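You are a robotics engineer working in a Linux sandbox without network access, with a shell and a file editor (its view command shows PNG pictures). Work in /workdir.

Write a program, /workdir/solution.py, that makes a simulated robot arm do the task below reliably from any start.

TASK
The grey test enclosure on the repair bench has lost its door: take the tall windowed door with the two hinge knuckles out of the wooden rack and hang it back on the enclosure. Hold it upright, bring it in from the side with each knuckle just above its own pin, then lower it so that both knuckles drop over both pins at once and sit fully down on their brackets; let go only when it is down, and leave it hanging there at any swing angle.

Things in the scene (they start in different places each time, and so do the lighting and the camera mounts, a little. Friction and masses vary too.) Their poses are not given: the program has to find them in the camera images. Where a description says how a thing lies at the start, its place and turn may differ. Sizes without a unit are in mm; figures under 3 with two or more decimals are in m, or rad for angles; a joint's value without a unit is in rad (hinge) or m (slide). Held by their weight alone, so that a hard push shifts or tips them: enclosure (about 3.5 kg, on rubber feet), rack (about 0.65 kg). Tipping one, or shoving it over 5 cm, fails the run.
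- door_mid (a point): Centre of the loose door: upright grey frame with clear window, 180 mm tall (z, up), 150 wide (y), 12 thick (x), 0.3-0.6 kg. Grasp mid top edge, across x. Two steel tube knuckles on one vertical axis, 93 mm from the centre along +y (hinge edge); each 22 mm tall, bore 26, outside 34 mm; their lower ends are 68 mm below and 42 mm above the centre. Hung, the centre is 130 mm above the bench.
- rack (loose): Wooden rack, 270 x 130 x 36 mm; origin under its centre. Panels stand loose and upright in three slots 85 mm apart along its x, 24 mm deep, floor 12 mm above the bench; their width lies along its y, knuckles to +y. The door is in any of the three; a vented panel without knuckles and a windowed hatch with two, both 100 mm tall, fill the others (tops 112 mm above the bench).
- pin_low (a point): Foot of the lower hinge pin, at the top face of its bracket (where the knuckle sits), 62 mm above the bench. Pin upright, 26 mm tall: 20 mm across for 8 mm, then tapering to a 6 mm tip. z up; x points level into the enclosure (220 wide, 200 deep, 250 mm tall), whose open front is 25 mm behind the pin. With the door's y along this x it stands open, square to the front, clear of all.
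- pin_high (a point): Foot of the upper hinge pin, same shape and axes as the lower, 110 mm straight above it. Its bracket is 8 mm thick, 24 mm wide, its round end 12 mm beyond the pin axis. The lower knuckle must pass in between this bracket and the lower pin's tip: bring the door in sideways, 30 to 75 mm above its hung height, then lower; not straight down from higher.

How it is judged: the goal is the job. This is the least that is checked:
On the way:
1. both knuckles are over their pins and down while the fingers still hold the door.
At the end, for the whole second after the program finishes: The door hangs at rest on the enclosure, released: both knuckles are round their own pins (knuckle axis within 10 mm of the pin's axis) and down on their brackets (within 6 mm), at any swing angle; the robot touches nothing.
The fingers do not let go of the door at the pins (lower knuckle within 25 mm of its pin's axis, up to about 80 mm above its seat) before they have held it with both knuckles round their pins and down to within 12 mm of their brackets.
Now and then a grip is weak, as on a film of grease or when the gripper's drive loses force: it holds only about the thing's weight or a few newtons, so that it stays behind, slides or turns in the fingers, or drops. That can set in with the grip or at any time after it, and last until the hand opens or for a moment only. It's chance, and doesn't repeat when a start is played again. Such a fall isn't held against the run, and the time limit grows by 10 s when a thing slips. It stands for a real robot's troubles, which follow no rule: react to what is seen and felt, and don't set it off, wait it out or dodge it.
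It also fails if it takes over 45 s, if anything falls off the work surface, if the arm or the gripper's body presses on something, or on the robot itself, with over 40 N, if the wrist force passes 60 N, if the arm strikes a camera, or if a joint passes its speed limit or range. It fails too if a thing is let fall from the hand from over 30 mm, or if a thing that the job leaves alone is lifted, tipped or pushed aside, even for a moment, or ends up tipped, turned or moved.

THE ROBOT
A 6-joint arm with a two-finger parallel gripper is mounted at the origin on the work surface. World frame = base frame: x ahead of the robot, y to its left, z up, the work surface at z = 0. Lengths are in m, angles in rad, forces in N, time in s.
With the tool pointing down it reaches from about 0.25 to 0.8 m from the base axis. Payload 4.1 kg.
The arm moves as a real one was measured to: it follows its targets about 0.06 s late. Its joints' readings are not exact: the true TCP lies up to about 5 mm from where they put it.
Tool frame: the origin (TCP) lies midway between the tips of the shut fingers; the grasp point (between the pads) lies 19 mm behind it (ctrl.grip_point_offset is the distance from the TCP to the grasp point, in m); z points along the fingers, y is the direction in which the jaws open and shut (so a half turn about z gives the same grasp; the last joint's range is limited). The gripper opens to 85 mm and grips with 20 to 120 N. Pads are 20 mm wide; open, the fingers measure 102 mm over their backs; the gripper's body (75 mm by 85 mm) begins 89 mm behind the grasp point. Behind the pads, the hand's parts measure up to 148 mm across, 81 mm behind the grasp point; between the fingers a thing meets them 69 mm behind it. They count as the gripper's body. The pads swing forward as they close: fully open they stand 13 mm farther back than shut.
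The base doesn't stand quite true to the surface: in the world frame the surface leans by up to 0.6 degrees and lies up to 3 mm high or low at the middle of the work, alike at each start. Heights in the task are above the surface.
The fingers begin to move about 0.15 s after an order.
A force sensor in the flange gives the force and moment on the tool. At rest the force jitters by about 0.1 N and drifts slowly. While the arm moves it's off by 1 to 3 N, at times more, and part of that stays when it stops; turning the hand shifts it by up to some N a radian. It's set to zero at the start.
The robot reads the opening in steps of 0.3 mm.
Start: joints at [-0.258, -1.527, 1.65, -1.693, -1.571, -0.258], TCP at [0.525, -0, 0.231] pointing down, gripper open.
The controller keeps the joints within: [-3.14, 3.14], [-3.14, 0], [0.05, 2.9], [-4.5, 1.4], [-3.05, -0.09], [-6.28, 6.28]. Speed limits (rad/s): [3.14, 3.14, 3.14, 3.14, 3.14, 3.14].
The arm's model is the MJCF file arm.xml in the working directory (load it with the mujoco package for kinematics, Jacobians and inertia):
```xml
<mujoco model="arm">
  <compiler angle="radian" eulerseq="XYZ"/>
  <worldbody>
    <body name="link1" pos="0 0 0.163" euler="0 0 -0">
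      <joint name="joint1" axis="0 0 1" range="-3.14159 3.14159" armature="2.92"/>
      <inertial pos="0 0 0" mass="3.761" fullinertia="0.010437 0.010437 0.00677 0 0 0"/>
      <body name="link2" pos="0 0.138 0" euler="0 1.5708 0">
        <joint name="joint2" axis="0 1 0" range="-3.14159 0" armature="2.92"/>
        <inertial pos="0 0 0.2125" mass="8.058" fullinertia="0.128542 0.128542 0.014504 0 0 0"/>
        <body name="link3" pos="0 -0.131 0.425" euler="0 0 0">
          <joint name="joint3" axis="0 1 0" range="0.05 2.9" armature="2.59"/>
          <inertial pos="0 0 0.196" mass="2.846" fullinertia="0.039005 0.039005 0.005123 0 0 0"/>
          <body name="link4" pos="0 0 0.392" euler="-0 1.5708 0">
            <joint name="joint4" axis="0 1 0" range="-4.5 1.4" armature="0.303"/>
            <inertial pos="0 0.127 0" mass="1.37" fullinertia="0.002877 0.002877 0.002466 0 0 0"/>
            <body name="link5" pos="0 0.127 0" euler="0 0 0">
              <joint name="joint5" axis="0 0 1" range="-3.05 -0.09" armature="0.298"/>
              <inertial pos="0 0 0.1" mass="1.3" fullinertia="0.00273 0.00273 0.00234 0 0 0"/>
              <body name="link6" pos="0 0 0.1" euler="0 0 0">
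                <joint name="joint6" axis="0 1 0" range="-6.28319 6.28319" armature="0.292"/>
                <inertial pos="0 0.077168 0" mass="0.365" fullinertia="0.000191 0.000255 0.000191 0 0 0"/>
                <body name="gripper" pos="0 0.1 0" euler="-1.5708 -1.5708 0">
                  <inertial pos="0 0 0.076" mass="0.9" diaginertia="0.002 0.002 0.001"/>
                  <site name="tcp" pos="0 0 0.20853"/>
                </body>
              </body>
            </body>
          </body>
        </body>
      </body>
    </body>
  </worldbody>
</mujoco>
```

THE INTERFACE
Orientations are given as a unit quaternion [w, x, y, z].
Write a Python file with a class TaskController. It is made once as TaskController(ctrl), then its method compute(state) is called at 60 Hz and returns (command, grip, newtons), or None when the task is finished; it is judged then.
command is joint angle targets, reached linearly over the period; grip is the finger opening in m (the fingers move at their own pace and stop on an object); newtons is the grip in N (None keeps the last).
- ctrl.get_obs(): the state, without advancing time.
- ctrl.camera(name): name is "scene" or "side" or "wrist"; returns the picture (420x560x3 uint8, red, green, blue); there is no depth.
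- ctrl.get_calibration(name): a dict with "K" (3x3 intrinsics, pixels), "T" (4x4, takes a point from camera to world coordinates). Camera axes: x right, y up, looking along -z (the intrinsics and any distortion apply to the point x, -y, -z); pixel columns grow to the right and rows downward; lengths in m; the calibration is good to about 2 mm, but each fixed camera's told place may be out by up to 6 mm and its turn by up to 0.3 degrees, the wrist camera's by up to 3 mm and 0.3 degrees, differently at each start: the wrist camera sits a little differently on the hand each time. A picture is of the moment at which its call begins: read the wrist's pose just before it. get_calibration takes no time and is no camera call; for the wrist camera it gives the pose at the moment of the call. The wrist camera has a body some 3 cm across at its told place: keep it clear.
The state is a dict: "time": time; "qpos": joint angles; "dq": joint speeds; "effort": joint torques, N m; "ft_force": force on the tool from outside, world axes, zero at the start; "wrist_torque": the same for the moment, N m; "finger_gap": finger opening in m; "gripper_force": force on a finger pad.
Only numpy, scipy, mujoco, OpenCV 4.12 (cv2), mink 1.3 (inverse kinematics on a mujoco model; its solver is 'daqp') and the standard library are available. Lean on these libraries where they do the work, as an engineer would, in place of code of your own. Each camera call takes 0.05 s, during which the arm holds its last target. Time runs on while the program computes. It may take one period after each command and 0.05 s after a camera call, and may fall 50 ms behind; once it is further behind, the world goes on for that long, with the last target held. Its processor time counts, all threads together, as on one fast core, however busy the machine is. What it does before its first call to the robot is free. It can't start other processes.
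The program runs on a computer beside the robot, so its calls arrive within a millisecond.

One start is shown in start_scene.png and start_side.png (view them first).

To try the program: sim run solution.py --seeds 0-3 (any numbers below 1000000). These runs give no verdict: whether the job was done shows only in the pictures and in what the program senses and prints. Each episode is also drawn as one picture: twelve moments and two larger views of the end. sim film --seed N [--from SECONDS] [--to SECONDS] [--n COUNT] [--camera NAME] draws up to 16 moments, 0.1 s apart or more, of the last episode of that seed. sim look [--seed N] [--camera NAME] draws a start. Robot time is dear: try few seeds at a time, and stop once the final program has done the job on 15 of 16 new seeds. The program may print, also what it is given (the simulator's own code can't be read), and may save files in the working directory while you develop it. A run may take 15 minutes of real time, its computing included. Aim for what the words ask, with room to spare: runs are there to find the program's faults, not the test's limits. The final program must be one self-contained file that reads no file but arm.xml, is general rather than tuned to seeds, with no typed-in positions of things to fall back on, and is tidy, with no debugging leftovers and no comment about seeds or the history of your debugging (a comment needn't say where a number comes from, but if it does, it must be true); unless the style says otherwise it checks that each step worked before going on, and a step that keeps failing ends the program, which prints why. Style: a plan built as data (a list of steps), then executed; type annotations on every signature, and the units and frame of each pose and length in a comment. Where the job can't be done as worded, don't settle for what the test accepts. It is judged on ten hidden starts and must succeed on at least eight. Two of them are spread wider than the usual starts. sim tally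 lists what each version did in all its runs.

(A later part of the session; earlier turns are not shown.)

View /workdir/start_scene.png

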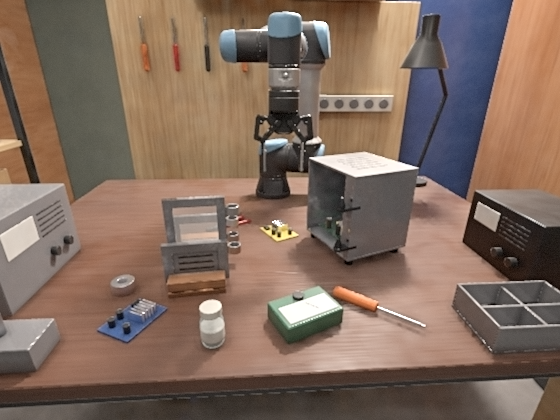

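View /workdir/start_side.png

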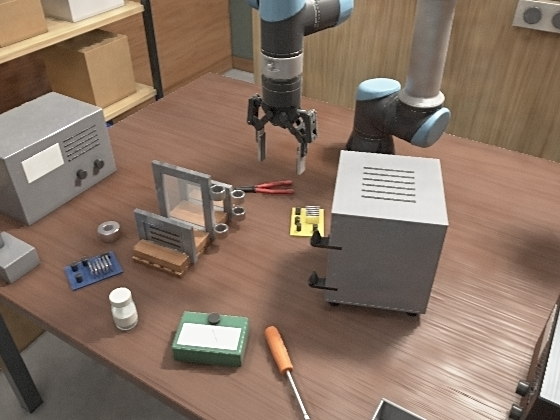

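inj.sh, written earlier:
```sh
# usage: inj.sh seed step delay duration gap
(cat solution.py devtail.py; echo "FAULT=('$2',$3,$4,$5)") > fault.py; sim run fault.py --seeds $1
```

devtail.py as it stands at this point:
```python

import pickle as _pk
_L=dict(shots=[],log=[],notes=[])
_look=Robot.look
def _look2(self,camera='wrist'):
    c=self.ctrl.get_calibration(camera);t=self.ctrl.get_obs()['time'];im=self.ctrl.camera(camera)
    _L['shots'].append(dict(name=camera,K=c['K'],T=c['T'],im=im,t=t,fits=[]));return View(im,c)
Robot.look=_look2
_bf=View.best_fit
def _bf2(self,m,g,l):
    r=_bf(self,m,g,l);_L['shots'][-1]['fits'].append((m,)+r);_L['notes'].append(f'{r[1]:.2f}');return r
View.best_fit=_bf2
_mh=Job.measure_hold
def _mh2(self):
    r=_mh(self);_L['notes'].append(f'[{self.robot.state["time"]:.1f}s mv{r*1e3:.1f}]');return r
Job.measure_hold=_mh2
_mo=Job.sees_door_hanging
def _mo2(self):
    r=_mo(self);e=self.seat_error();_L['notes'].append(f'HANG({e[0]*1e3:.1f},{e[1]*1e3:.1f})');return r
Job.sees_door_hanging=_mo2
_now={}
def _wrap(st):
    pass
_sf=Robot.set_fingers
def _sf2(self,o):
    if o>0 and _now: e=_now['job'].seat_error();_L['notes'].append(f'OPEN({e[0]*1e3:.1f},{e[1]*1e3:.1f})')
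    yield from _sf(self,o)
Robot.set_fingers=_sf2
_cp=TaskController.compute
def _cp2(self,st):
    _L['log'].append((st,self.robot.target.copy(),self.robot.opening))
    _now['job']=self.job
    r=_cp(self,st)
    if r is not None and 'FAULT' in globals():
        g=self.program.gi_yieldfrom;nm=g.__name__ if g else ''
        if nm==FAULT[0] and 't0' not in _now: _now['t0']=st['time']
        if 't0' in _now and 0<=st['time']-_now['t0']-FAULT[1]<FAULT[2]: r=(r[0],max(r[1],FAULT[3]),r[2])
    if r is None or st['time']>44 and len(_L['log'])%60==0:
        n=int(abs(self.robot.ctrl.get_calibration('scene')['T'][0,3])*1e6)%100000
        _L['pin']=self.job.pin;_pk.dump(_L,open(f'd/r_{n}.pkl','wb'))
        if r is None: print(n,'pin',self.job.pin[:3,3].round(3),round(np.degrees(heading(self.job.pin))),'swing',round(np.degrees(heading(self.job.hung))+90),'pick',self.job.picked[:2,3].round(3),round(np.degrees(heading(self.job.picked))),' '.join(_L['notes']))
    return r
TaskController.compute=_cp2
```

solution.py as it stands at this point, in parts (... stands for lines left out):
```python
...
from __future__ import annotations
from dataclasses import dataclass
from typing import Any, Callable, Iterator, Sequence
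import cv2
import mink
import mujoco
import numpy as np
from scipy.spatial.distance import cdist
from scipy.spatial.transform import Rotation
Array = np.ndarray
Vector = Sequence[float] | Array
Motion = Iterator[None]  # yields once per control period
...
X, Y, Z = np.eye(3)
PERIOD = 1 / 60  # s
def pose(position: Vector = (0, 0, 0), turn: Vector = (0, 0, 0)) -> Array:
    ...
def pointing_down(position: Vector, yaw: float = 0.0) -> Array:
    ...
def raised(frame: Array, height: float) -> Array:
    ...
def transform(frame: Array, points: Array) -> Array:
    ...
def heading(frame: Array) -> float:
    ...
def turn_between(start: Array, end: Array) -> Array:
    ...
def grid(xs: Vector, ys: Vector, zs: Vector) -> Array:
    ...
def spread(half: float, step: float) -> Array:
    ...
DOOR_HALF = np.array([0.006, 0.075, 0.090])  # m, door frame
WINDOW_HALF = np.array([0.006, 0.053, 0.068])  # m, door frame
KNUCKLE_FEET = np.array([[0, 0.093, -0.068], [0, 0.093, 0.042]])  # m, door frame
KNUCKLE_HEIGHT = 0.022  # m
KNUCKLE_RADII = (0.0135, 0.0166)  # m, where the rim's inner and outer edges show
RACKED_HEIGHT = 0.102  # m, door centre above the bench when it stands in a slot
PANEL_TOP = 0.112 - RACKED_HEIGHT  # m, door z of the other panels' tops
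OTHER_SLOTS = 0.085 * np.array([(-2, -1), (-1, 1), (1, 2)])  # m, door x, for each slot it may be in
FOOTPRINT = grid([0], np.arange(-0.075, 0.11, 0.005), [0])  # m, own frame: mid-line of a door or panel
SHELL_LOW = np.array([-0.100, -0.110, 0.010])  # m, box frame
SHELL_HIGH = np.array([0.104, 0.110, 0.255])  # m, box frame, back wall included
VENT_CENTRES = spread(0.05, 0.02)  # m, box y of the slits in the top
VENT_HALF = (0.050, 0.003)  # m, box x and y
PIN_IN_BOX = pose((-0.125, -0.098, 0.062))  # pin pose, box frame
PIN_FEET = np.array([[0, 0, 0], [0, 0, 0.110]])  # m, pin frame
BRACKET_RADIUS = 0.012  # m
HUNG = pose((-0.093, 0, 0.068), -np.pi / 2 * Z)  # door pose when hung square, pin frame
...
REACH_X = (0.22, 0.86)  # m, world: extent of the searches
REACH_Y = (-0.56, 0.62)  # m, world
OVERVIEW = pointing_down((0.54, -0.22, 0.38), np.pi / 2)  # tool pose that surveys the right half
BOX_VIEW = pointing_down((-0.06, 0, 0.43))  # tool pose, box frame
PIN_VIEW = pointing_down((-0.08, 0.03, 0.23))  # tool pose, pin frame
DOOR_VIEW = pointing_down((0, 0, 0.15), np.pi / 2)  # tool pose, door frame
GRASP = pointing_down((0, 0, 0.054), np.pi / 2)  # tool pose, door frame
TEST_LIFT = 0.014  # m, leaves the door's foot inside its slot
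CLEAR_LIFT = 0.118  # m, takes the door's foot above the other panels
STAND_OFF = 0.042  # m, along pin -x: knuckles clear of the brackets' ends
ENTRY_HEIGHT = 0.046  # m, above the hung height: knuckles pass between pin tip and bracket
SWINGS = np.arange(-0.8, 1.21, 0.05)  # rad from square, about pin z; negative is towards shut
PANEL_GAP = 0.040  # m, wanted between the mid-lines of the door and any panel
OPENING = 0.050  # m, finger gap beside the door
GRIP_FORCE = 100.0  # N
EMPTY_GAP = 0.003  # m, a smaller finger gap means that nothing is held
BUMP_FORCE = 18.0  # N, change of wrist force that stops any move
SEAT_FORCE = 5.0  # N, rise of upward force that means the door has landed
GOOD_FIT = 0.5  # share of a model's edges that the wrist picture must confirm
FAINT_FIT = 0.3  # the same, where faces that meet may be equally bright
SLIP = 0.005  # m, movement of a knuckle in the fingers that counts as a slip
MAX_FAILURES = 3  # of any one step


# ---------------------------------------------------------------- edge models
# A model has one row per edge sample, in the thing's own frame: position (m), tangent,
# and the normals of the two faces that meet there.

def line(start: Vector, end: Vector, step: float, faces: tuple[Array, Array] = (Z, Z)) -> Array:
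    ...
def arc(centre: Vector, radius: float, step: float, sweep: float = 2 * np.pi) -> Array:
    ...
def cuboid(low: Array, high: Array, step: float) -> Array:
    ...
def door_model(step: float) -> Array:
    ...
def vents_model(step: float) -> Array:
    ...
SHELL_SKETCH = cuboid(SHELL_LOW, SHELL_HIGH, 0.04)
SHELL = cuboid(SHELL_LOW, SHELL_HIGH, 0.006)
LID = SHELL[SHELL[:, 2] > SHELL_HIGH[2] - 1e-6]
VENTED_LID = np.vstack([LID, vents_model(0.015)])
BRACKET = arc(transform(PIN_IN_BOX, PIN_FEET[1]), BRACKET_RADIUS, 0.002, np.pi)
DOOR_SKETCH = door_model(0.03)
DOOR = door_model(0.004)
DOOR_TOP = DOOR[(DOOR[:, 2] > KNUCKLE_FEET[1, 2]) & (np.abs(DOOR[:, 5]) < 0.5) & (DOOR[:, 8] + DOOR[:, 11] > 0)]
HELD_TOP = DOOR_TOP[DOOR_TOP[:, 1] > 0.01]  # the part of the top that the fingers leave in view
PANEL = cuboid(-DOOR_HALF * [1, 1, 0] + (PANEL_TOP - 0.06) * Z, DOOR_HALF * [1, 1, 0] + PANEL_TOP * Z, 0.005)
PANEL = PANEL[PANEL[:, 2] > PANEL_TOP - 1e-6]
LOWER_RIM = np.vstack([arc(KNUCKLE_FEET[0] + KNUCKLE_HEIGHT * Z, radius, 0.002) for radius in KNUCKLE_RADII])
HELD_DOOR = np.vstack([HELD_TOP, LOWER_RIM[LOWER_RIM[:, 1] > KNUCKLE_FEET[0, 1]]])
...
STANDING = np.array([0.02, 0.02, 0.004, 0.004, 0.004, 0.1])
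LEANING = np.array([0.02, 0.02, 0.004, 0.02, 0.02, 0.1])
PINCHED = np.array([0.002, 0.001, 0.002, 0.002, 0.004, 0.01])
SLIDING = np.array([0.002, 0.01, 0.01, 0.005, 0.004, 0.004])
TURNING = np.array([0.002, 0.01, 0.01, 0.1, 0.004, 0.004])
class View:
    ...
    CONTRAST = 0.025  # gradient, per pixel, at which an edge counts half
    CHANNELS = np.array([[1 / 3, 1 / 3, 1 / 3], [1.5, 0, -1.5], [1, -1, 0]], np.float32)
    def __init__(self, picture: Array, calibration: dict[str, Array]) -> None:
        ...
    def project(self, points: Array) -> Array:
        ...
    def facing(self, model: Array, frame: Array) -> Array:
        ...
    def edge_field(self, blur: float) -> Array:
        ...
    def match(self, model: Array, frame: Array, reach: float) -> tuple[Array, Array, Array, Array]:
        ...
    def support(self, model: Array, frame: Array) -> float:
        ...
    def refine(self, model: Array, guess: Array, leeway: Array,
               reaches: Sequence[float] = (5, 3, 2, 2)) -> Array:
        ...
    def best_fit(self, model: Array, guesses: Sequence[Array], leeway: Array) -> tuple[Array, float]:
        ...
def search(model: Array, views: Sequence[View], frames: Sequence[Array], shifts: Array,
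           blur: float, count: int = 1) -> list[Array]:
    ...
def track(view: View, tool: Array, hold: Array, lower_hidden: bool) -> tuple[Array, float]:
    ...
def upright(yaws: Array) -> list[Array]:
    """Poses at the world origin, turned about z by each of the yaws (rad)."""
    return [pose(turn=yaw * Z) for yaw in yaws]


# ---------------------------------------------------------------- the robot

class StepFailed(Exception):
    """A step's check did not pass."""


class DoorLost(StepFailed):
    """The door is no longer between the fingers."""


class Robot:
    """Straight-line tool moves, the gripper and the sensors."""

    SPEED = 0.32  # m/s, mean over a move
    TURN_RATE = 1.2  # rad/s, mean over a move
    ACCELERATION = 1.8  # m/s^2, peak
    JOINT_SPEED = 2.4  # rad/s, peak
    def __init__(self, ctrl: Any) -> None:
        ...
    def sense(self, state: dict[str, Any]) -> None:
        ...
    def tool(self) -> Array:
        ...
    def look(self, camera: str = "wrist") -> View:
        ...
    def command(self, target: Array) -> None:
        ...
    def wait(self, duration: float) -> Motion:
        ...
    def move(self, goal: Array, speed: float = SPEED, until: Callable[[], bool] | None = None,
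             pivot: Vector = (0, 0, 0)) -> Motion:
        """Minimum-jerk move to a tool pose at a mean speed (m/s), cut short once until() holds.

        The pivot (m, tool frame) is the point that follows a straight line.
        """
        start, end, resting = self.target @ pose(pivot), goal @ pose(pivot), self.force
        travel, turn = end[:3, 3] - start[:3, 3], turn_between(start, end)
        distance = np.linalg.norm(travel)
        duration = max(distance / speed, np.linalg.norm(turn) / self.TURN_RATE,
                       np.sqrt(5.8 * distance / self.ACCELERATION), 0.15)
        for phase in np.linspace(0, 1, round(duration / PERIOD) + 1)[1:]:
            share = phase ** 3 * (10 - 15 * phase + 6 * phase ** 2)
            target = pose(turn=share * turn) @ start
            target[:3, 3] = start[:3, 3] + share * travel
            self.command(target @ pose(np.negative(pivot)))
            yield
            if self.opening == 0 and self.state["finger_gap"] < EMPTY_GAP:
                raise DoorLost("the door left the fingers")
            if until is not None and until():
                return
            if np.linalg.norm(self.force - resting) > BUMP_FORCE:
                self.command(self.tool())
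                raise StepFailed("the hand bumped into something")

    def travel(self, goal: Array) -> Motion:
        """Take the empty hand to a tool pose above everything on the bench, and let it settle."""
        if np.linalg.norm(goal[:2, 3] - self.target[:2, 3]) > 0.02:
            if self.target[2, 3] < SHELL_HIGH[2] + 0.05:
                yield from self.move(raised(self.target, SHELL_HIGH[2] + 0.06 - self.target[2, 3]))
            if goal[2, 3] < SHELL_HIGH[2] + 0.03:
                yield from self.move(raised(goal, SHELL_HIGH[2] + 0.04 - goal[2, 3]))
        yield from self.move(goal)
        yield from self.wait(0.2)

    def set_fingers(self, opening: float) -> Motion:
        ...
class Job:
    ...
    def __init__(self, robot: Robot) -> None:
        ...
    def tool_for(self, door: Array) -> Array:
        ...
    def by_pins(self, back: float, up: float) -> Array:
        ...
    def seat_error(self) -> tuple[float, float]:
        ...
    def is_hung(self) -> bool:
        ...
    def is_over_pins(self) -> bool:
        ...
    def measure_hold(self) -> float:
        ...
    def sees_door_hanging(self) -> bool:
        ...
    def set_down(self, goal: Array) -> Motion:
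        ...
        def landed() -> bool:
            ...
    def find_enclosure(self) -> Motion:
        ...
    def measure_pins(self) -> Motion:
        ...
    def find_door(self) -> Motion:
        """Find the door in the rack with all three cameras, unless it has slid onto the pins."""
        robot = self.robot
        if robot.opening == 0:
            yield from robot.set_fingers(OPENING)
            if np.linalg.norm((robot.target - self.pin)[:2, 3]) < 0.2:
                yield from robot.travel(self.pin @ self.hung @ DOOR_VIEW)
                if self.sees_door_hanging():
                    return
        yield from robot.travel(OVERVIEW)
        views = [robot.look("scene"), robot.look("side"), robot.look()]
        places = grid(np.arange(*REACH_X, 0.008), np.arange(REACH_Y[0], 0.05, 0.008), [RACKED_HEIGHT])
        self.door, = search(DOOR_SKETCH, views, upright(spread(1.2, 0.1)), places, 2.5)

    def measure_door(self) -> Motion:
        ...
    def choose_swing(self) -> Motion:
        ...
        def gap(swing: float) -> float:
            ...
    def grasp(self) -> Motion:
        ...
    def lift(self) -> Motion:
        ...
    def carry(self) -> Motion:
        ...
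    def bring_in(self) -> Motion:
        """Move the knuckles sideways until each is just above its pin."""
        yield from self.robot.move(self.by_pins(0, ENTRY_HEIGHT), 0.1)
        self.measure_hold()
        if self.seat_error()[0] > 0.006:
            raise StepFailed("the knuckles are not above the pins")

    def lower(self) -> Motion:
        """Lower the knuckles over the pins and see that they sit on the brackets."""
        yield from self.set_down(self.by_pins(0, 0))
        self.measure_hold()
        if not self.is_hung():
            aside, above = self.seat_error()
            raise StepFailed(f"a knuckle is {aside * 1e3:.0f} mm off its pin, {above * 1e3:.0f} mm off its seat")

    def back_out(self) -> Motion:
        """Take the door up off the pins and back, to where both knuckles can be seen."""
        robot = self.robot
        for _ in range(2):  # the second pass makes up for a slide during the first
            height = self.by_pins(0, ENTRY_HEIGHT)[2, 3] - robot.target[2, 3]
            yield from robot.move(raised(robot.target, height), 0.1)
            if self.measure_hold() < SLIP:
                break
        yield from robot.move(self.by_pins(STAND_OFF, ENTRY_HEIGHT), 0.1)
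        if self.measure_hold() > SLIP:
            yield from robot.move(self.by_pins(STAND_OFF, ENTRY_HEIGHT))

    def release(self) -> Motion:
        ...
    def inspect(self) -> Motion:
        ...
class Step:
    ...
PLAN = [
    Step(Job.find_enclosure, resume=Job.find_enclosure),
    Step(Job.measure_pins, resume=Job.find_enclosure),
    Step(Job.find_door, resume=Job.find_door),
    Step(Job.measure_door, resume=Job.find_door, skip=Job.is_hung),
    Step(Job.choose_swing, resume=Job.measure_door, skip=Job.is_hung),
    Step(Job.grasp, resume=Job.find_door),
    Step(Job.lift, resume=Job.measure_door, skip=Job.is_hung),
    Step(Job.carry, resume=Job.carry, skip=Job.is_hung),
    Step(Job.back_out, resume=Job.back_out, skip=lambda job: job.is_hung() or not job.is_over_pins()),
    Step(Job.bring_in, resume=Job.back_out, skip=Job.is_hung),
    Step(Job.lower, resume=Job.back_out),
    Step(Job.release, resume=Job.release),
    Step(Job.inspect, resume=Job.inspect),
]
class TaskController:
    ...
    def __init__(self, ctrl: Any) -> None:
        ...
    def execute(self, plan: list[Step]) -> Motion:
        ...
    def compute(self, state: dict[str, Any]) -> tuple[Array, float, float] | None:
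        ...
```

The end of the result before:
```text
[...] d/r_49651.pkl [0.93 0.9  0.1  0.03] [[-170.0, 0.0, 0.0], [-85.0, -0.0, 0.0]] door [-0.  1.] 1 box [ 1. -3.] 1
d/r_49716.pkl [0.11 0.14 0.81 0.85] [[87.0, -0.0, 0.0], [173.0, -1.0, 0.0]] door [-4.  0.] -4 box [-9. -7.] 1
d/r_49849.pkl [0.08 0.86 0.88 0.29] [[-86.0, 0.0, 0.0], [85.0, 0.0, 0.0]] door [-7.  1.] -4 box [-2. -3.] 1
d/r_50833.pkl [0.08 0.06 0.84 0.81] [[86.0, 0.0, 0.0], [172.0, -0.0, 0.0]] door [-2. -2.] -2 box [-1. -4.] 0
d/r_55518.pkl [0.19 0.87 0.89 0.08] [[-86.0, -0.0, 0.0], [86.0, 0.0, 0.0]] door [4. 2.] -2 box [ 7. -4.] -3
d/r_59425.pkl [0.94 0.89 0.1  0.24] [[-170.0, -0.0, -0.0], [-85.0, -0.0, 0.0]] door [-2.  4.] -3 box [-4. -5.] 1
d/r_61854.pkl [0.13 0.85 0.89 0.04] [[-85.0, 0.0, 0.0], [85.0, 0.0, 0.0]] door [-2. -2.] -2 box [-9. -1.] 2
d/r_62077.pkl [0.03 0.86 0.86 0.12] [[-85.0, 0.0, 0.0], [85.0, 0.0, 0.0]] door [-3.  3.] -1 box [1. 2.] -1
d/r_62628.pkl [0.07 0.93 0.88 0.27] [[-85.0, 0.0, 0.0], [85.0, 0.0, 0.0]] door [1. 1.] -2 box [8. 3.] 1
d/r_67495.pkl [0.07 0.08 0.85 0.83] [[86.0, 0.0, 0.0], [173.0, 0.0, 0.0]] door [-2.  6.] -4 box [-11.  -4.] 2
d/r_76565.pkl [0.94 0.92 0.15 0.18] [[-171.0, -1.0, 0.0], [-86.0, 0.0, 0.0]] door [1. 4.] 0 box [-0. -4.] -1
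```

```bash
cd /workdir; python - <<'E'
s=open('solution.py').read()
a="        self.door, = search(DOOR_SKETCH, views, upright(spread(1.2, 0.1)), places, 2.5)\n"
assert a in s
s=s.replace(a,'''        guesses = search(DOOR_SKETCH, views, upright(spread(1.2, 0.08)), places, 2.5, 6)
        self.door = max(guesses, key=lambda guess: sum(view.best_fit(DOOR, [guess], STANDING)[1] for view in views))
''')
open('solution.py','w').write(s)
E
sed -i "s/_L\['notes'\].append(f'{r\[1\]:.2f}');/(len(m) in (len(PANEL),) or len(g)==1 and len(m)==len(DOOR)) or _L['notes'].append(f'{r[1]:.2f}');/" devtail.py
sh inj.sh 22 lower 0.0 0.5 0.018; sh inj.sh 21 carry 0.3 0.04 0.013;  sh inj.sh 23 bring_in 0.0 0.05 0.013
```

```text
seed 22: ran (14.1 s, 0.62 s of it while the program computed)
  peaks (forces smoothed over 0.04 s; joint_speed as a share of its limit): {'wrist_N': 8.0, 'joint_speed': 0.6}
  printed:
    The door hangs on its pins.
    55653 pin [0.507 0.043 0.06 ] 86 swing 23 pick [ 0.565 -0.087] 32 0.87 0.84 0.79 0.82 0.83 [8.0s mv0.6] 0.85 0.86 [8.3s mv0.5] 0.84 0.84 [9.0s mv0.7] 0.82 0.82 [9.3s mv0.3] 0.83 0.83 [9.9s mv0.3] 0.80 0.80 [10.4s mv0.1] 0.39 0.73 [10.7s mv29.7] OPEN(1.1,0.4) 0.82 HANG(2.2,0.3) 0.82 HANG(2.2,0.3)
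seed 22 drawn, picture: /workdir/pics/film_32_22.png
1 run
seed 21: ran (15.33 s, 0.55 s of it while the program computed)
  peaks (forces smoothed over 0.04 s; joint_speed as a share of its limit): {'wrist_N': 11.08, 'joint_speed': 0.58}
  printed:
    The door hangs on its pins.
    44472 pin [0.461 0.146 0.062] 110 swing 0 pick [ 0.584 -0.162] 3 0.85 0.84 0.80 0.83 0.83 [8.4s mv0.4] 0.85 0.86 [8.7s mv0.3] 0.82 0.82 [9.4s mv0.2] 0.75 0.83 [10.3s mv2.1] 0.83 0.83 [10.8s mv0.3] 0.82 0.82 [11.3s mv0.1] 0.79 0.79 [12.3s mv0.9] OPEN(0.6,0.8) 0.84 HANG(3.7,1.9)
seed 21 drawn, picture: /workdir/pics/film_33_21.png
1 run
seed 23: ran (15.93 s, 0.48 s of it while the program computed)
  peaks (forces smoothed over 0.04 s; joint_speed as a share of its limit): {'wrist_N': 11.29, 'joint_speed': 0.52}
  printed:
    The door hangs on its pins.
    49716 pin [0.522 0.222 0.064] 110 swing 0 pick [ 0.528 -0.16 ] -20 0.89 0.60 0.78 0.81 0.82 [8.4s mv1.1] 0.84 0.84 [8.7s mv0.5] 0.81 0.82 [9.4s mv0.5] 0.75 0.76 [10.4s mv0.5] 0.76 0.76 [11.0s mv0.3] 0.70 0.70 [11.4s mv0.2] 0.71 0.72 [12.5s mv1.2] OPEN(0.5,1.3) 0.82 HANG(3.6,1.3) 0.83 HANG(3.6,1.3)
seed 23 drawn, picture: /workdir/pics/film_34_23.png
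1 run
```

View /workdir/pics/film_32_22.png

```bash
cd /workdir; python show.py 55653 10.3 11.4 2
```

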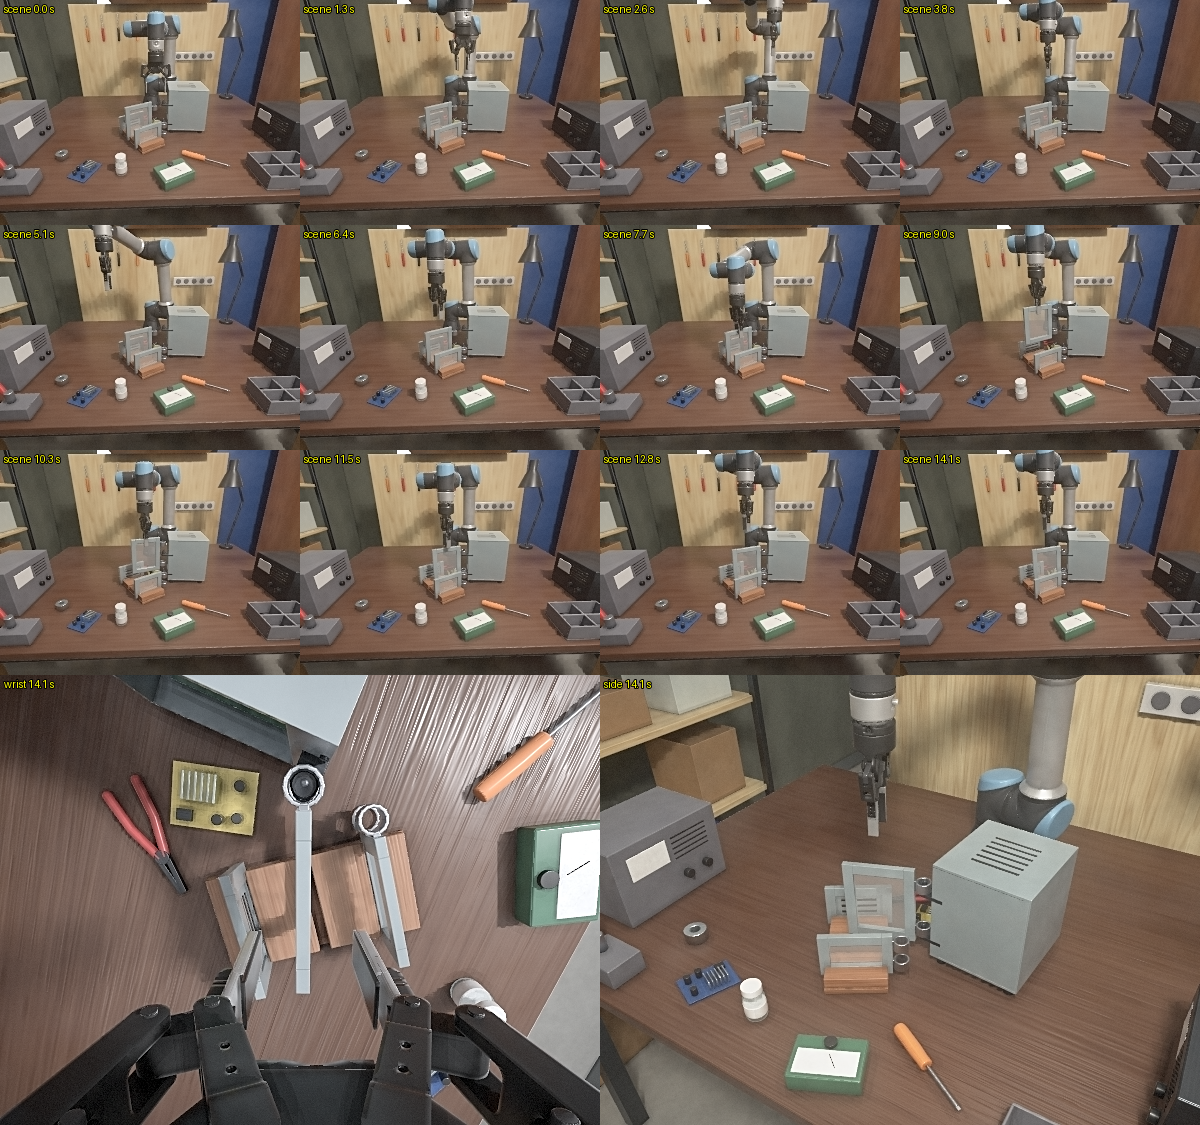

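```text
10.30 [535.9 -47.1 230.2] [-0.6 -5.5 -0.5] [ 2.1  0.8 -4.4] [-0.19  0.34  0.  ] 7.9 99
10.33 [536.  -45.9 230.2] [-0.5 -2.9 -0.4] [ 1.4  0.6 -4.3] [-0.21  0.4   0.01] 7.9 99
10.37 [536.  -45.7 230.2] [-0.3 -0.9 -0.4] [ 1.6  1.1 -5.2] [-0.21  0.35  0.02] 7.9 99
10.45 [536.  -45.7 230. ] [-0.2  0.3 -0.3] [ 1.9 -0.4 -5.1] [-0.05 -0.04  0.01] 7.9 99
10.48 [536.  -45.7 229.3] [-0.2  0.3  0.3] [ 1.9 -0.5 -5. ] [-0.03 -0.05  0.02] 7.9 99
10.52 [536.  -45.7 227.7] [-0.1  0.2  1.6] [ 2.  -0.5 -4.1] [-0.05 -0.06  0.02] 7.9 99
10.55 [536.  -45.7 225. ] [-0.1  0.1  3.3] [ 1.4 -0.6 -3.7] [-0.02 -0.05  0.01] 7.9 99
10.58 [536.  -45.7 221.3] [-0.   0.   5.1] [ 1.5 -0.5 -3. ] [-0.04 -0.05 -0.  ] 9.5 63
10.62 [536.  -45.7 216.9] [0.1 0.  6.6] [ 1.1 -0.5  1.5] [-0.05 -0.01  0.03] 13.9 0
10.65 [536.  -45.7 214.4] [ 0.2 -0.   5.4] [ 1.8 -0.1  1.4] [-0.06 -0.02  0.03] 17.4 0
10.68 [536.  -45.7 214.4] [-0.1  0.   1.8] [ 1.9  0.9 -2.6] [-0.03  0.    0.04] 18.1 0
10.72 [536.  -45.7 214.4] [-0.3  0.1  0.1] [ 2.3  0.1 -0.8] [-0.01  0.01  0.04] 18.1 0
10.80 [536.  -45.7 214.4] [-0.1  0.  -0.2] [ 2.1 -0.   1.1] [-0.02 -0.    0.02] 18.1 0
10.83 [536.  -45.7 214.4] [-0.   0.  -0.1] [1.9 0.1 1.1] [-0.02 -0.    0.03] 18.1 0
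10.87 [536.  -45.7 214.4] [-0. -0. -0.] [ 1.6 -0.2  0.9] [-0.01 -0.    0.02] 18.1 0
10.90 [536.  -45.7 214.4] [-0. -0. -0.] [ 1.7 -0.5  1. ] [-0.01  0.01  0.02] 18.1 0
10.93 [536.  -45.7 214.4] [ 0. -0. -0.] [ 1.9 -0.6  1. ] [-0.01  0.01  0.02] 18.1 0
10.97 [536.  -45.7 214.4] [-0. -0. -0.] [ 2.  -0.5  0.9] [-0.01  0.    0.03] 21.6 0
11.00 [536.  -45.7 214.4] [ 0.  0. -0.] [ 1.7 -0.3  1. ] [-0.01  0.    0.03] 26.3 0
11.03 [536.  -45.7 214.4] [ 0.  0. -0.] [ 2.  -0.1  0.8] [-0.01  0.02  0.02] 31.4 0
11.07 [536.  -45.7 214.4] [0. 0. 0.] [ 1.9 -0.1  0.9] [-0.01  0.01  0.03] 36.5 0
11.10 [536.  -45.7 214.4] [0. 0. 0.] [ 1.7 -0.   1.3] [-0.   -0.    0.02] 41.5 0
11.13 [536.  -45.7 214.4] [0. 0. 0.] [ 1.9 -0.2  0.9] [-0.01  0.01  0.02] 46.3 0
11.17 [536.  -45.7 214.4] [-0. -0.  0.] [ 1.8 -0.2  0.8] [-0.02  0.01  0.03] 49.5 0
11.20 [536.  -45.7 214.4] [ 0.  0. -0.] [ 2.1 -0.1  0.8] [-0.02  0.01  0.02] 50.1 0
11.23 [536.  -45.7 214.4] [ 0. -0. -0.] [ 1.9 -0.1  0.9] [-0.01  0.    0.02] 50.1 0
11.27 [536.  -45.7 214.4] [-0.  0. -0.] [ 1.6 -0.6  0.9] [-0.01 -0.    0.02] 50.1 0
11.30 [536.  -45.7 214.4] [ 0. -0. -0.] [ 1.8 -0.2  0.7] [-0.02  0.    0.02] 50.1 0
11.33 [536.  -45.7 214.6] [ 0.   0.  -0.1] [ 2.1 -0.3  1.2] [-0.01  0.01  0.03] 50.1 0
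11.37 [536.  -45.7 215.5] [-0.  0. -1.] [ 2.  -0.1  0.4] [-0.01  0.    0.02] 50.1 0
11.40 [536.  -45.7 217.6] [-0.1  0.  -2.7] [ 1.9 -0.3  0. ] [-0.02 -0.    0.03] 50.1 0
fit 10.37 [535.9 -45.8 173.7] [18.65 -0.04  0.07] 0.8
fit 10.73 [535.2 -45.7 128.4] [18.47 -0.05  0.06] 0.73
```

```bash
cd /workdir; python - <<'E'
s=open('solution.py').read()
def rep(a,b):
    global s
    assert s.count(a)==1,a
    s=s.replace(a,b)
def between(a,b,new):
    global s
    i=s.index(a);j=s.index(b,i);s=s[:i]+new+s[j:]
between("            if self.opening == 0 and self.state","    def travel(",'''            emptied = self.opening == 0 and self.state["finger_gap"] < EMPTY_GAP
            bumped = np.linalg.norm(self.force - resting) > BUMP_FORCE
            arrived = until is not None and until()
            if emptied or bumped or arrived:
                self.command(self.tool())  # the arm lags its target: stop it where it is
            if emptied:
                raise DoorLost("the door left the fingers")
            if arrived:
                return
            if bumped:
                raise StepFailed("the hand bumped into something")

''')
between("    def lower(","    def back_out(",'''    def lower(self) -> Motion:
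        """Lower the knuckles over the pins and see that they sit on the brackets."""
        hanging = self.robot.force
        yield from self.set_down(self.by_pins(0, 0))
        moved = self.measure_hold()
        if not self.is_hung():
            aside, above = self.seat_error()
            push = (self.robot.force - hanging) * [1, 1, 0]  # N, world: a taper pushes towards its axis
            if np.linalg.norm(push) > SEAT_FORCE / 2:
                self.pin = pose(NUDGE * push / np.linalg.norm(push)) @ self.pin
            raise StepFailed(f"a knuckle is {aside * 1e3:.0f} mm off its pin, {above * 1e3:.0f} mm off its seat")
        if moved > 2 * SLIP:
            raise DoorLost("the door slid down onto its pins; it needs seating with a fresh grip")

''')
rep("MAX_FAILURES = 3","NUDGE = 0.003  # m, correction of the pins' place after a knuckle stalls on a taper\nMAX_FAILURES = 3")
rep("ENTRY_HEIGHT = 0.046","ENTRY_HEIGHT = 0.043")
rep('"""The door is no longer between the fingers."""','"""The fingers no longer have a proper hold of the door."""')
open('solution.py','w').write(s)
E
sh inj.sh 24 lower -0.0 0.12 0.018; sh inj.sh 25 lift 0.6 0.05 0.0155
(cat solution.py devtail.py; cat <<'E'
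_mp=Job.measure_pins
def measure_pins(self):
    yield from _mp(self)
    self.pin=self.pin@pose((-.004,.005,0))
PLAN[1]=Step(measure_pins,Job.find_enclosure)
E
) > fault.py; sim run fault.py --seeds 26
```

```text
seed 24: ran (18.37 s, 0.6 s of it while the program computed)
  peaks (forces smoothed over 0.04 s; joint_speed as a share of its limit): {'wrist_N': 34.42, 'joint_speed': 0.61}
  printed:
    lower failed at 11.9 s: the door slid down onto its pins; it needs seating with a fresh grip
    The door hangs on its pins.
    57075 pin [0.505 0.133 0.06 ] 115 swing -1 pick [0.541 0.044] 23 0.91 0.88 0.83 0.81 0.84 [8.4s mv2.5] 0.82 0.85 [8.7s mv0.8] 0.82 0.84 [9.4s mv0.6] 0.84 0.84 [10.3s mv0.2] 0.84 0.84 [10.9s mv0.1] 0.77 0.76 [11.4s mv0.0] 0.37 0.77 [11.9s mv22.2] OPEN(4.9,1.1) 0.85 HANG(3.4,0.4) 0.75 0.76 [14.6s mv1.8] 0.77 0.76 [14.9s mv0.6] OPEN(3.5,0.6) 0.83 HANG(3.5,0.5) 0.83 HANG(3.4,0.5)
seed 24 drawn, picture: /workdir/pics/film_35_24.png
1 run
seed 25: ran (16.07 s, 0.59 s of it while the program computed)
  peaks (forces smoothed over 0.04 s; joint_speed as a share of its limit): {'wrist_N': 7.53, 'joint_speed': 0.5}
  printed:
    The door hangs on its pins.
    50723 pin [0.444 0.137 0.062] 87 swing 0 pick [ 0.524 -0.368] -15 0.91 0.54 0.82 0.79 0.83 [8.2s mv1.8] 0.85 0.86 [8.6s mv0.8] 0.82 0.83 [9.3s mv0.7] 0.80 0.80 [10.5s mv0.3] 0.79 0.79 [11.2s mv0.1] 0.80 0.79 [11.6s mv0.1] 0.73 0.74 [12.6s mv0.8] OPEN(0.9,0.0) 0.83 HANG(4.0,1.9) 0.83 HANG(4.0,1.9)
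seed 25 drawn, picture: /workdir/pics/film_36_25.png
1 run
seed 26: ran (16.24 s, 0.49 s of it while the program computed)
  peaks (forces smoothed over 0.04 s; joint_speed as a share of its limit): {'wrist_N': 9.49, 'joint_speed': 0.52}
  printed:
    The door hangs on its pins.
    53833 pin [0.519 0.228 0.062] 117 swing 0 pick [ 0.667 -0.116] 8 0.90 0.88 0.78 0.85 0.85 [8.7s mv0.7] 0.86 0.86 [9.0s mv0.2] 0.85 0.86 [9.7s mv0.2] 0.88 0.88 [10.7s mv0.4] 0.88 0.88 [11.3s mv0.2] 0.84 0.84 [11.8s mv0.3] 0.82 0.85 [12.8s mv1.4] OPEN(2.7,0.2) 0.88 HANG(3.2,0.7) 0.88 HANG(3.2,0.7)
seed 26 drawn, picture: /workdir/pics/film_37_26.png
1 run
```

```bash
cd /workdir; python - <<'E'
import pickle,numpy as np
L=pickle.load(open('d/r_57075.pkl','rb'))
for st,T,o in L['log']:
    if 11.55<st['time']<12.1 or 14.5<st['time']<15.0: print(round(st['time'],2),round(T[2,3]*1e3,1),st['ft_force'].round(1),round(st['finger_gap']*1e3,1),round(st['gripper_force']))
E
sh inj.sh 25 lift 0.5 0.066 0.016
```

```text
11.57 224.6 [ 1.4 -1.6 -1.7] 7.9 100
11.58 223.2 [ 1.4 -1.8 -1.3] 7.9 100
11.6 221.6 [ 1.5 -1.5 -0.9] 7.9 100
11.62 219.8 [ 0.7 -1.4 -1.1] 7.9 100
11.63 217.7 [ 0.8 -1.4 -1.2] 9.5 64
11.65 215.4 [ 1.2 -1.8 -1. ] 11.4 16
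11.67 213.0 [ 1.7 -2.1  1.2] 13.9 0
11.68 210.6 [ 1.7 -1.8  1.6] 16.2 0
11.7 208.1 [ 2.  -1.6  1.4] 17.4 0
11.72 205.6 [-0.2 -2.6  0.3] 16.5 1
11.73 203.2 [ 1.3 -1.3  0.2] 14.3 0
11.75 200.9 [-2.5 -5.2 -0.4] 12.0 1
11.77 198.9 [ 2.2 -5.6 40.5] 9.8 29
11.78 206.8 [  5.3 -16.7  52.2] 7.9 53
11.8 206.8 [ 11.1 -23.1  34.1] 5.7 75
11.82 206.8 [  5.8 -14.4  16.1] 4.1 99
11.83 206.8 [ 3.1 -6.  13.4] 4.1 98
11.85 206.8 [-1.4  4.1 17.7] 4.1 98
11.87 206.8 [-2.4  6.5 16.9] 4.1 98
11.93 206.8 [ 0.2  0.  12.4] 4.1 98
11.95 206.8 [ 0.2 -0.4 12.4] 4.1 98
11.97 206.8 [ 0.3 -0.3 12.4] 4.1 98
11.98 206.8 [ 0.2 -0.5 12.6] 4.1 98
12.0 206.8 [ 0.5 -0.7 12.5] 4.1 98
12.02 206.8 [ 0.3 -0.4 12.6] 4.1 98
12.03 206.8 [ 0.6 -0.4 12.8] 4.1 98
12.05 206.8 [ 0.4 -0.4 13. ] 4.1 98
12.07 206.8 [ 0.5 -0.4 12.9] 4.1 98
12.08 206.8 [ 0.2 -0.1 12.3] 5.7 77
14.52 180.9 [ 1.  -1.4 -0.2] 13.9 0
14.53 180.9 [ 0.7 -3.4 -1.5] 11.7 10
14.55 180.9 [ 4.8 -1.3  2.4] 9.8 53
14.57 180.9 [ 4.  -0.8  3.5] 7.9 95
14.58 180.9 [ 3.5 -0.4  2. ] 7.9 100
14.6 180.9 [ 3.4 -0.6  2.3] 7.9 100
14.62 180.9 [ 3.7 -0.9  1.9] 7.9 100
14.63 180.9 [ 3.4 -0.8  2. ] 7.9 100
14.7 180.9 [ 3.7 -0.9  2.1] 7.9 100
14.72 180.8 [ 3.6 -0.7  2.1] 7.9 100
14.73 180.8 [ 3.3 -0.7  2.2] 7.9 100
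14.75 180.6 [ 3.4 -0.9  2.3] 7.9 100
14.77 180.4 [ 3.2 -0.9  3. ] 7.9 100
14.78 180.1 [ 3.4 -1.1  4. ] 7.9 100
14.8 179.7 [ 3.1 -1.2  5.2] 7.9 100
14.82 179.3 [ 2.7 -1.4  7.3] 7.9 101
14.83 178.8 [ 2.9 -1.6 10. ] 7.9 101
14.85 180.7 [ 2.6 -2.  12.8] 7.9 101
14.87 180.7 [ 3.2 -2.1 11.4] 7.9 101
14.88 180.7 [ 1.7 -0.3  6.9] 7.9 101
14.9 180.7 [2.  0.2 4.6] 7.9 100
14.92 180.7 [2.1 0.4 3.7] 7.9 100
14.93 180.7 [ 2.  -0.1  3.2] 7.9 100
seed 25: ran (19.44 s, 1.29 s of it while the program computed)
  peaks (forces smoothed over 0.04 s; joint_speed as a share of its limit): {'wrist_N': 35.05, 'joint_speed': 0.51}
  printed:
    lift failed at 10.1 s: the door slid in the fingers
    measure_door failed at 11.3 s: the door cannot be made out from above
    measure_door failed at 14.6 s: the door cannot be made out from above
    measure_door failed at 18.1 s: the door cannot be made out from above
    Giving up: measure_door keeps failing.
    50723 pin [0.444 0.137 0.062] 87 swing 0 pick [ 0.524 -0.368] -15 0.91 0.53 0.82 0.80 0.83 [8.2s mv1.8] 0.85 0.86 [8.5s mv0.7] 0.39 0.79 [9.2s mv29.8] OPEN(428.4,28.2) 0.28 0.34 0.34
seed 25 drawn, picture: /workdir/pics/film_38_25.png
1 run
```

```bash
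cd /workdir; python show.py 50723 8.6 11.5 3
```

View /workdir/m.png

View /workdir/pics/film_38_25.png

```text
8.61 [ 525.7 -368.9  170.9] [-0.1  0.1 -0.5] [-0.3  0.1 -4.3] [-0.24 -0.06  0.03] 7.6 100
8.66 [ 525.7 -368.9  173.1] [-0.1  0.2 -2.6] [ 0.5  0.2 -4.8] [-0.34 -0.07  0.03] 7.6 100
8.71 [ 525.7 -368.9  179.3] [-0.3  0.4 -6.9] [ 0.7 -0.  -6.4] [-0.52 -0.04  0.03] 7.6 100
8.76 [ 525.7 -368.9  189.8] [ -0.3   0.5 -11.9] [ 1.2  0.1 -7. ] [-0.63 -0.04  0.02] 7.6 100
8.81 [ 525.7 -368.9  203.9] [ -0.4   0.5 -16.4] [-2.2 -0.2 -6.7] [ 0.32 -0.01 -0.01] 7.6 100
8.86 [ 525.8 -368.9  220.2] [ -0.4   0.4 -19.1] [ 1.8  0.1 -5.9] [ 0.02 -0.02 -0.01] 9.2 66
8.91 [ 525.8 -368.9  236.9] [ -0.2   0.2 -19.4] [ 1.6 -0.1 -0.4] [-0.04 -0.01  0.  ] 15.2 0
8.96 [ 525.8 -368.9  251.9] [ -0.    0.  -17.5] [  3.2   0.6 -24.6] [-0.2   0.29  0.01] 10.1 17
9.01 [ 525.8 -368.9  263.8] [ -0.    0.  -14.3] [-0.   0.3 -3.5] [ 0.11 -0.14 -0.01] 4.1 88
9.06 [ 525.8 -368.9  271.4] [ 0.2 -0.1 -9.3] [ 0.7  0.3 -1.3] [-0.04  0.08  0.  ] 4.1 96
9.11 [ 525.8 -368.9  274.8] [ 0.2 -0.2 -4.3] [ 0.2 -0.6 -2.3] [-0.02 -0.11 -0.  ] 4.1 96
9.16 [ 525.8 -368.9  275.4] [ 0.2 -0.2 -0.8] [-0.1  0.1 -2.3] [-0.02  0.02  0.  ] 4.1 96
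9.21 [ 525.8 -368.9  275.4] [ 0.1 -0.1  0.1] [ 0.5  0.1 -3.7] [ 0.   -0.06  0.  ] 4.1 96
9.31 [ 525.8 -368.9  275.4] [-0.1  0.1 -0.3] [ 0.1  0.2 -4.5] [-0.01 -0.05 -0.  ] 4.1 96
9.36 [ 525.8 -368.9  275. ] [-0.1  0.1 -0.1] [ 0.1  0.3 -4.4] [ 0.   -0.03 -0.01] 4.1 96
9.41 [ 525.8 -368.9  273.9] [-0.1  0.1  0.7] [-0.1  0.  -3.4] [-0.02 -0.03 -0.  ] 4.1 96
9.46 [ 525.8 -368.9  271.8] [-0.1  0.1  1.7] [-0.2  0.1 -3.2] [-0.02 -0.05 -0.01] 4.1 96
9.51 [ 525.8 -368.9  268.6] [-0.1  0.   3. ] [-0.3  0.3 -3. ] [-0.03 -0.04 -0.  ] 4.1 96
9.56 [ 525.8 -369.   264.3] [-0.1  0.   4.3] [-1.   0.3 -3.8] [-0.03 -0.05  0.01] 4.1 96
9.61 [ 525.8 -369.   258.9] [-0.   0.1  5.5] [-0.   0.3 -3.2] [-0.03 -0.02 -0.  ] 4.1 96
9.66 [ 525.8 -369.   252.7] [-0.   0.1  6.5] [-0.5  0.3 -3.1] [-0.01 -0.03  0.  ] 4.1 96
9.71 [ 525.8 -369.1  245.7] [-0.   0.1  7.3] [-0.5 -0.4 -3. ] [-0.03 -0.04 -0.01] 4.1 96
9.76 [ 525.8 -369.1  238.4] [-0.1  0.1  7.8] [-0.4 -0.3 -3.9] [-0.01 -0.04 -0.01] 4.1 96
9.81 [ 525.8 -369.2  230.8] [-0.1  0.1  8. ] [ 0.  -0.  -3.9] [-0.01 -0.05 -0.  ] 4.1 96
9.86 [ 525.8 -369.2  223.5] [-0.1  0.2  7.8] [-1.1 -0.1 -4.8] [-0.01 -0.04  0.01] 4.1 96
9.91 [ 525.8 -369.2  216.5] [-0.1  0.2  7.3] [ 0.2  0.5 -4.2] [-0.03 -0.05 -0.  ] 4.1 96
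9.96 [ 525.8 -369.3  210.3] [-0.2  0.2  6.6] [-0.2  0.2 -4.3] [-0.03 -0.06 -0.01] 4.1 96
10.01 [ 525.8 -369.3  204.9] [-0.2  0.2  5.5] [ 0.3  0.3 -3.8] [-0.04 -0.06 -0.01] 4.1 96
10.06 [ 525.8 -369.3  206.9] [ 0.7 -0.5 -0.2] [ 1.2  5.5 48.8] [-0.01  1.73  0.01] 4.1 100
10.11 [ 525.8 -369.3  206.9] [ 0.7 -0.3  0.8] [-0.7  1.7  7.1] [0.33 0.44 0.01] 4.1 97
10.16 [ 525.8 -369.3  206.9] [ 0.3 -0.1  0.8] [-0.2  0.1  6. ] [0.05 0.15 0.01] 4.1 97
10.21 [ 525.8 -369.3  206.9] [ 0.2 -0.1  0.8] [-0.1  0.3  7.7] [0.05 0.22 0.  ] 4.1 97
10.26 [ 525.8 -369.3  206.9] [ 0.3 -0.2  0.8] [-0.2  0.8  7.8] [-0.01  0.21  0.01] 4.1 97
10.31 [ 525.8 -369.3  206.9] [ 0.3 -0.2  0.8] [-0.5  0.6  5.5] [0.13 0.17 0.  ] 5.7 75
10.36 [ 525.8 -369.3  206.9] [ 0.1 -0.1  0.4] [-0.3  0.2  0.5] [-0.01 -0.02  0.01] 12.4 0
10.41 [ 525.8 -369.3  206.9] [0.  0.  0.1] [-0.6 -0.4  0.9] [-0.02 -0.02  0.  ] 20.0 0
10.46 [ 525.8 -369.3  206.9] [-0.  0.  0.] [-0.6 -0.3  0.7] [-0.02 -0.01  0.01] 27.3 0
10.51 [ 525.8 -369.3  206.9] [ 0.  0. -0.] [-0.5  0.1  0.4] [-0.02 -0.01  0.01] 34.9 0
10.56 [ 525.8 -369.3  206.9] [ 0. -0.  0.] [ 0.1 -0.2 -0.3] [-0.24  0.01  0.01] 42.5 0
10.61 [ 525.8 -369.3  206.9] [ 0.  0. -0.] [ 0.9 -0.7 -0.6] [-0.41 -0.    0.01] 49.1 1
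10.66 [ 525.8 -369.3  206.9] [ 0.  0. -0.] [-0.1 -0.3  0. ] [-0.15 -0.01 -0.  ] 50.1 0
10.71 [ 525.8 -369.3  206.9] [ 0. -0. -0.] [ 0.1 -0.3  0. ] [-0.11  0.    0.01] 50.1 0
10.76 [ 525.8 -369.3  207.2] [ 0.   0.  -0.3] [-0.3 -0.2 -0.1] [-0.1  -0.01  0.  ] 50.1 0
10.81 [ 525.7 -369.2  210.2] [ 0.1  0.  -2.9] [-0.   0.2 -0.3] [-0.12 -0.03 -0.  ] 50.1 0
10.86 [ 525.4 -369.   217.3] [ 0.1  0.  -7.6] [ 0.4 -0.2 -0.4] [-0.11 -0.01  0.  ] 50.1 0
10.91 [ 525.  -368.7  227.5] [  0.2   0.  -11.4] [-0.1 -0.2 -1.2] [-0.01 -0.01  0.01] 50.1 0
10.96 [ 524.6 -368.5  238.2] [  0.3  -0.1 -12.4] [ 0.3  0.4 -0.3] [-0.01 -0.03 -0.01] 50.1 0
11.01 [ 524.3 -368.2  246.5] [  0.4  -0.3 -10.1] [-0.7 -0.7  0.6] [-0.   -0.01 -0.01] 50.1 0
11.06 [ 524.1 -368.1  250.9] [ 0.4 -0.3 -5.4] [ 0.4 -0.1  2. ] [ 0.   -0.01  0.01] 50.1 0
11.11 [ 524.1 -368.1  251.7] [ 0.3 -0.3 -1. ] [-0.5 -0.4  1.6] [ 0.01 -0.    0.  ] 50.1 0
11.16 [ 524.1 -368.1  251.7] [ 0.2 -0.2  0.5] [-0.1  0.6  1.3] [-0.02 -0.    0.  ] 50.1 0
11.21 [ 524.1 -368.1  251.7] [ 0.1 -0.1  0.4] [ 0.1 -0.1  0.5] [-0.   -0.01 -0.01] 50.1 0
11.26 [ 524.1 -368.1  251.7] [ 0.  -0.   0.2] [-0.3  0.3  0.4] [-0.02 -0.01 -0.  ] 50.1 0
11.31 [ 524.1 -368.1  251.7] [-0.  -0.   0.1] [-0.4  0.4  0.7] [-0.01 -0.02 -0.  ] 50.1 0
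11.41 [ 524.1 -368.1  252.4] [ 0.   0.  -0.7] [-0.5  0.5  0.2] [-0.02 -0.01 -0.  ] 50.1 0
11.46 [ 524.1 -368.1  256.5] [-0.1  0.1 -4.1] [-0.2  0.2 -1. ] [-0.02 -0.02 -0.  ] 50.1 0
fit 9.22 [ 523.8 -368.   190.4] [-15.05  -0.05  -0.3 ] 0.79
fit 11.31 [ 530.3 -369.3  102.1] [-29.06  -0.09   0.14] 0.28
```

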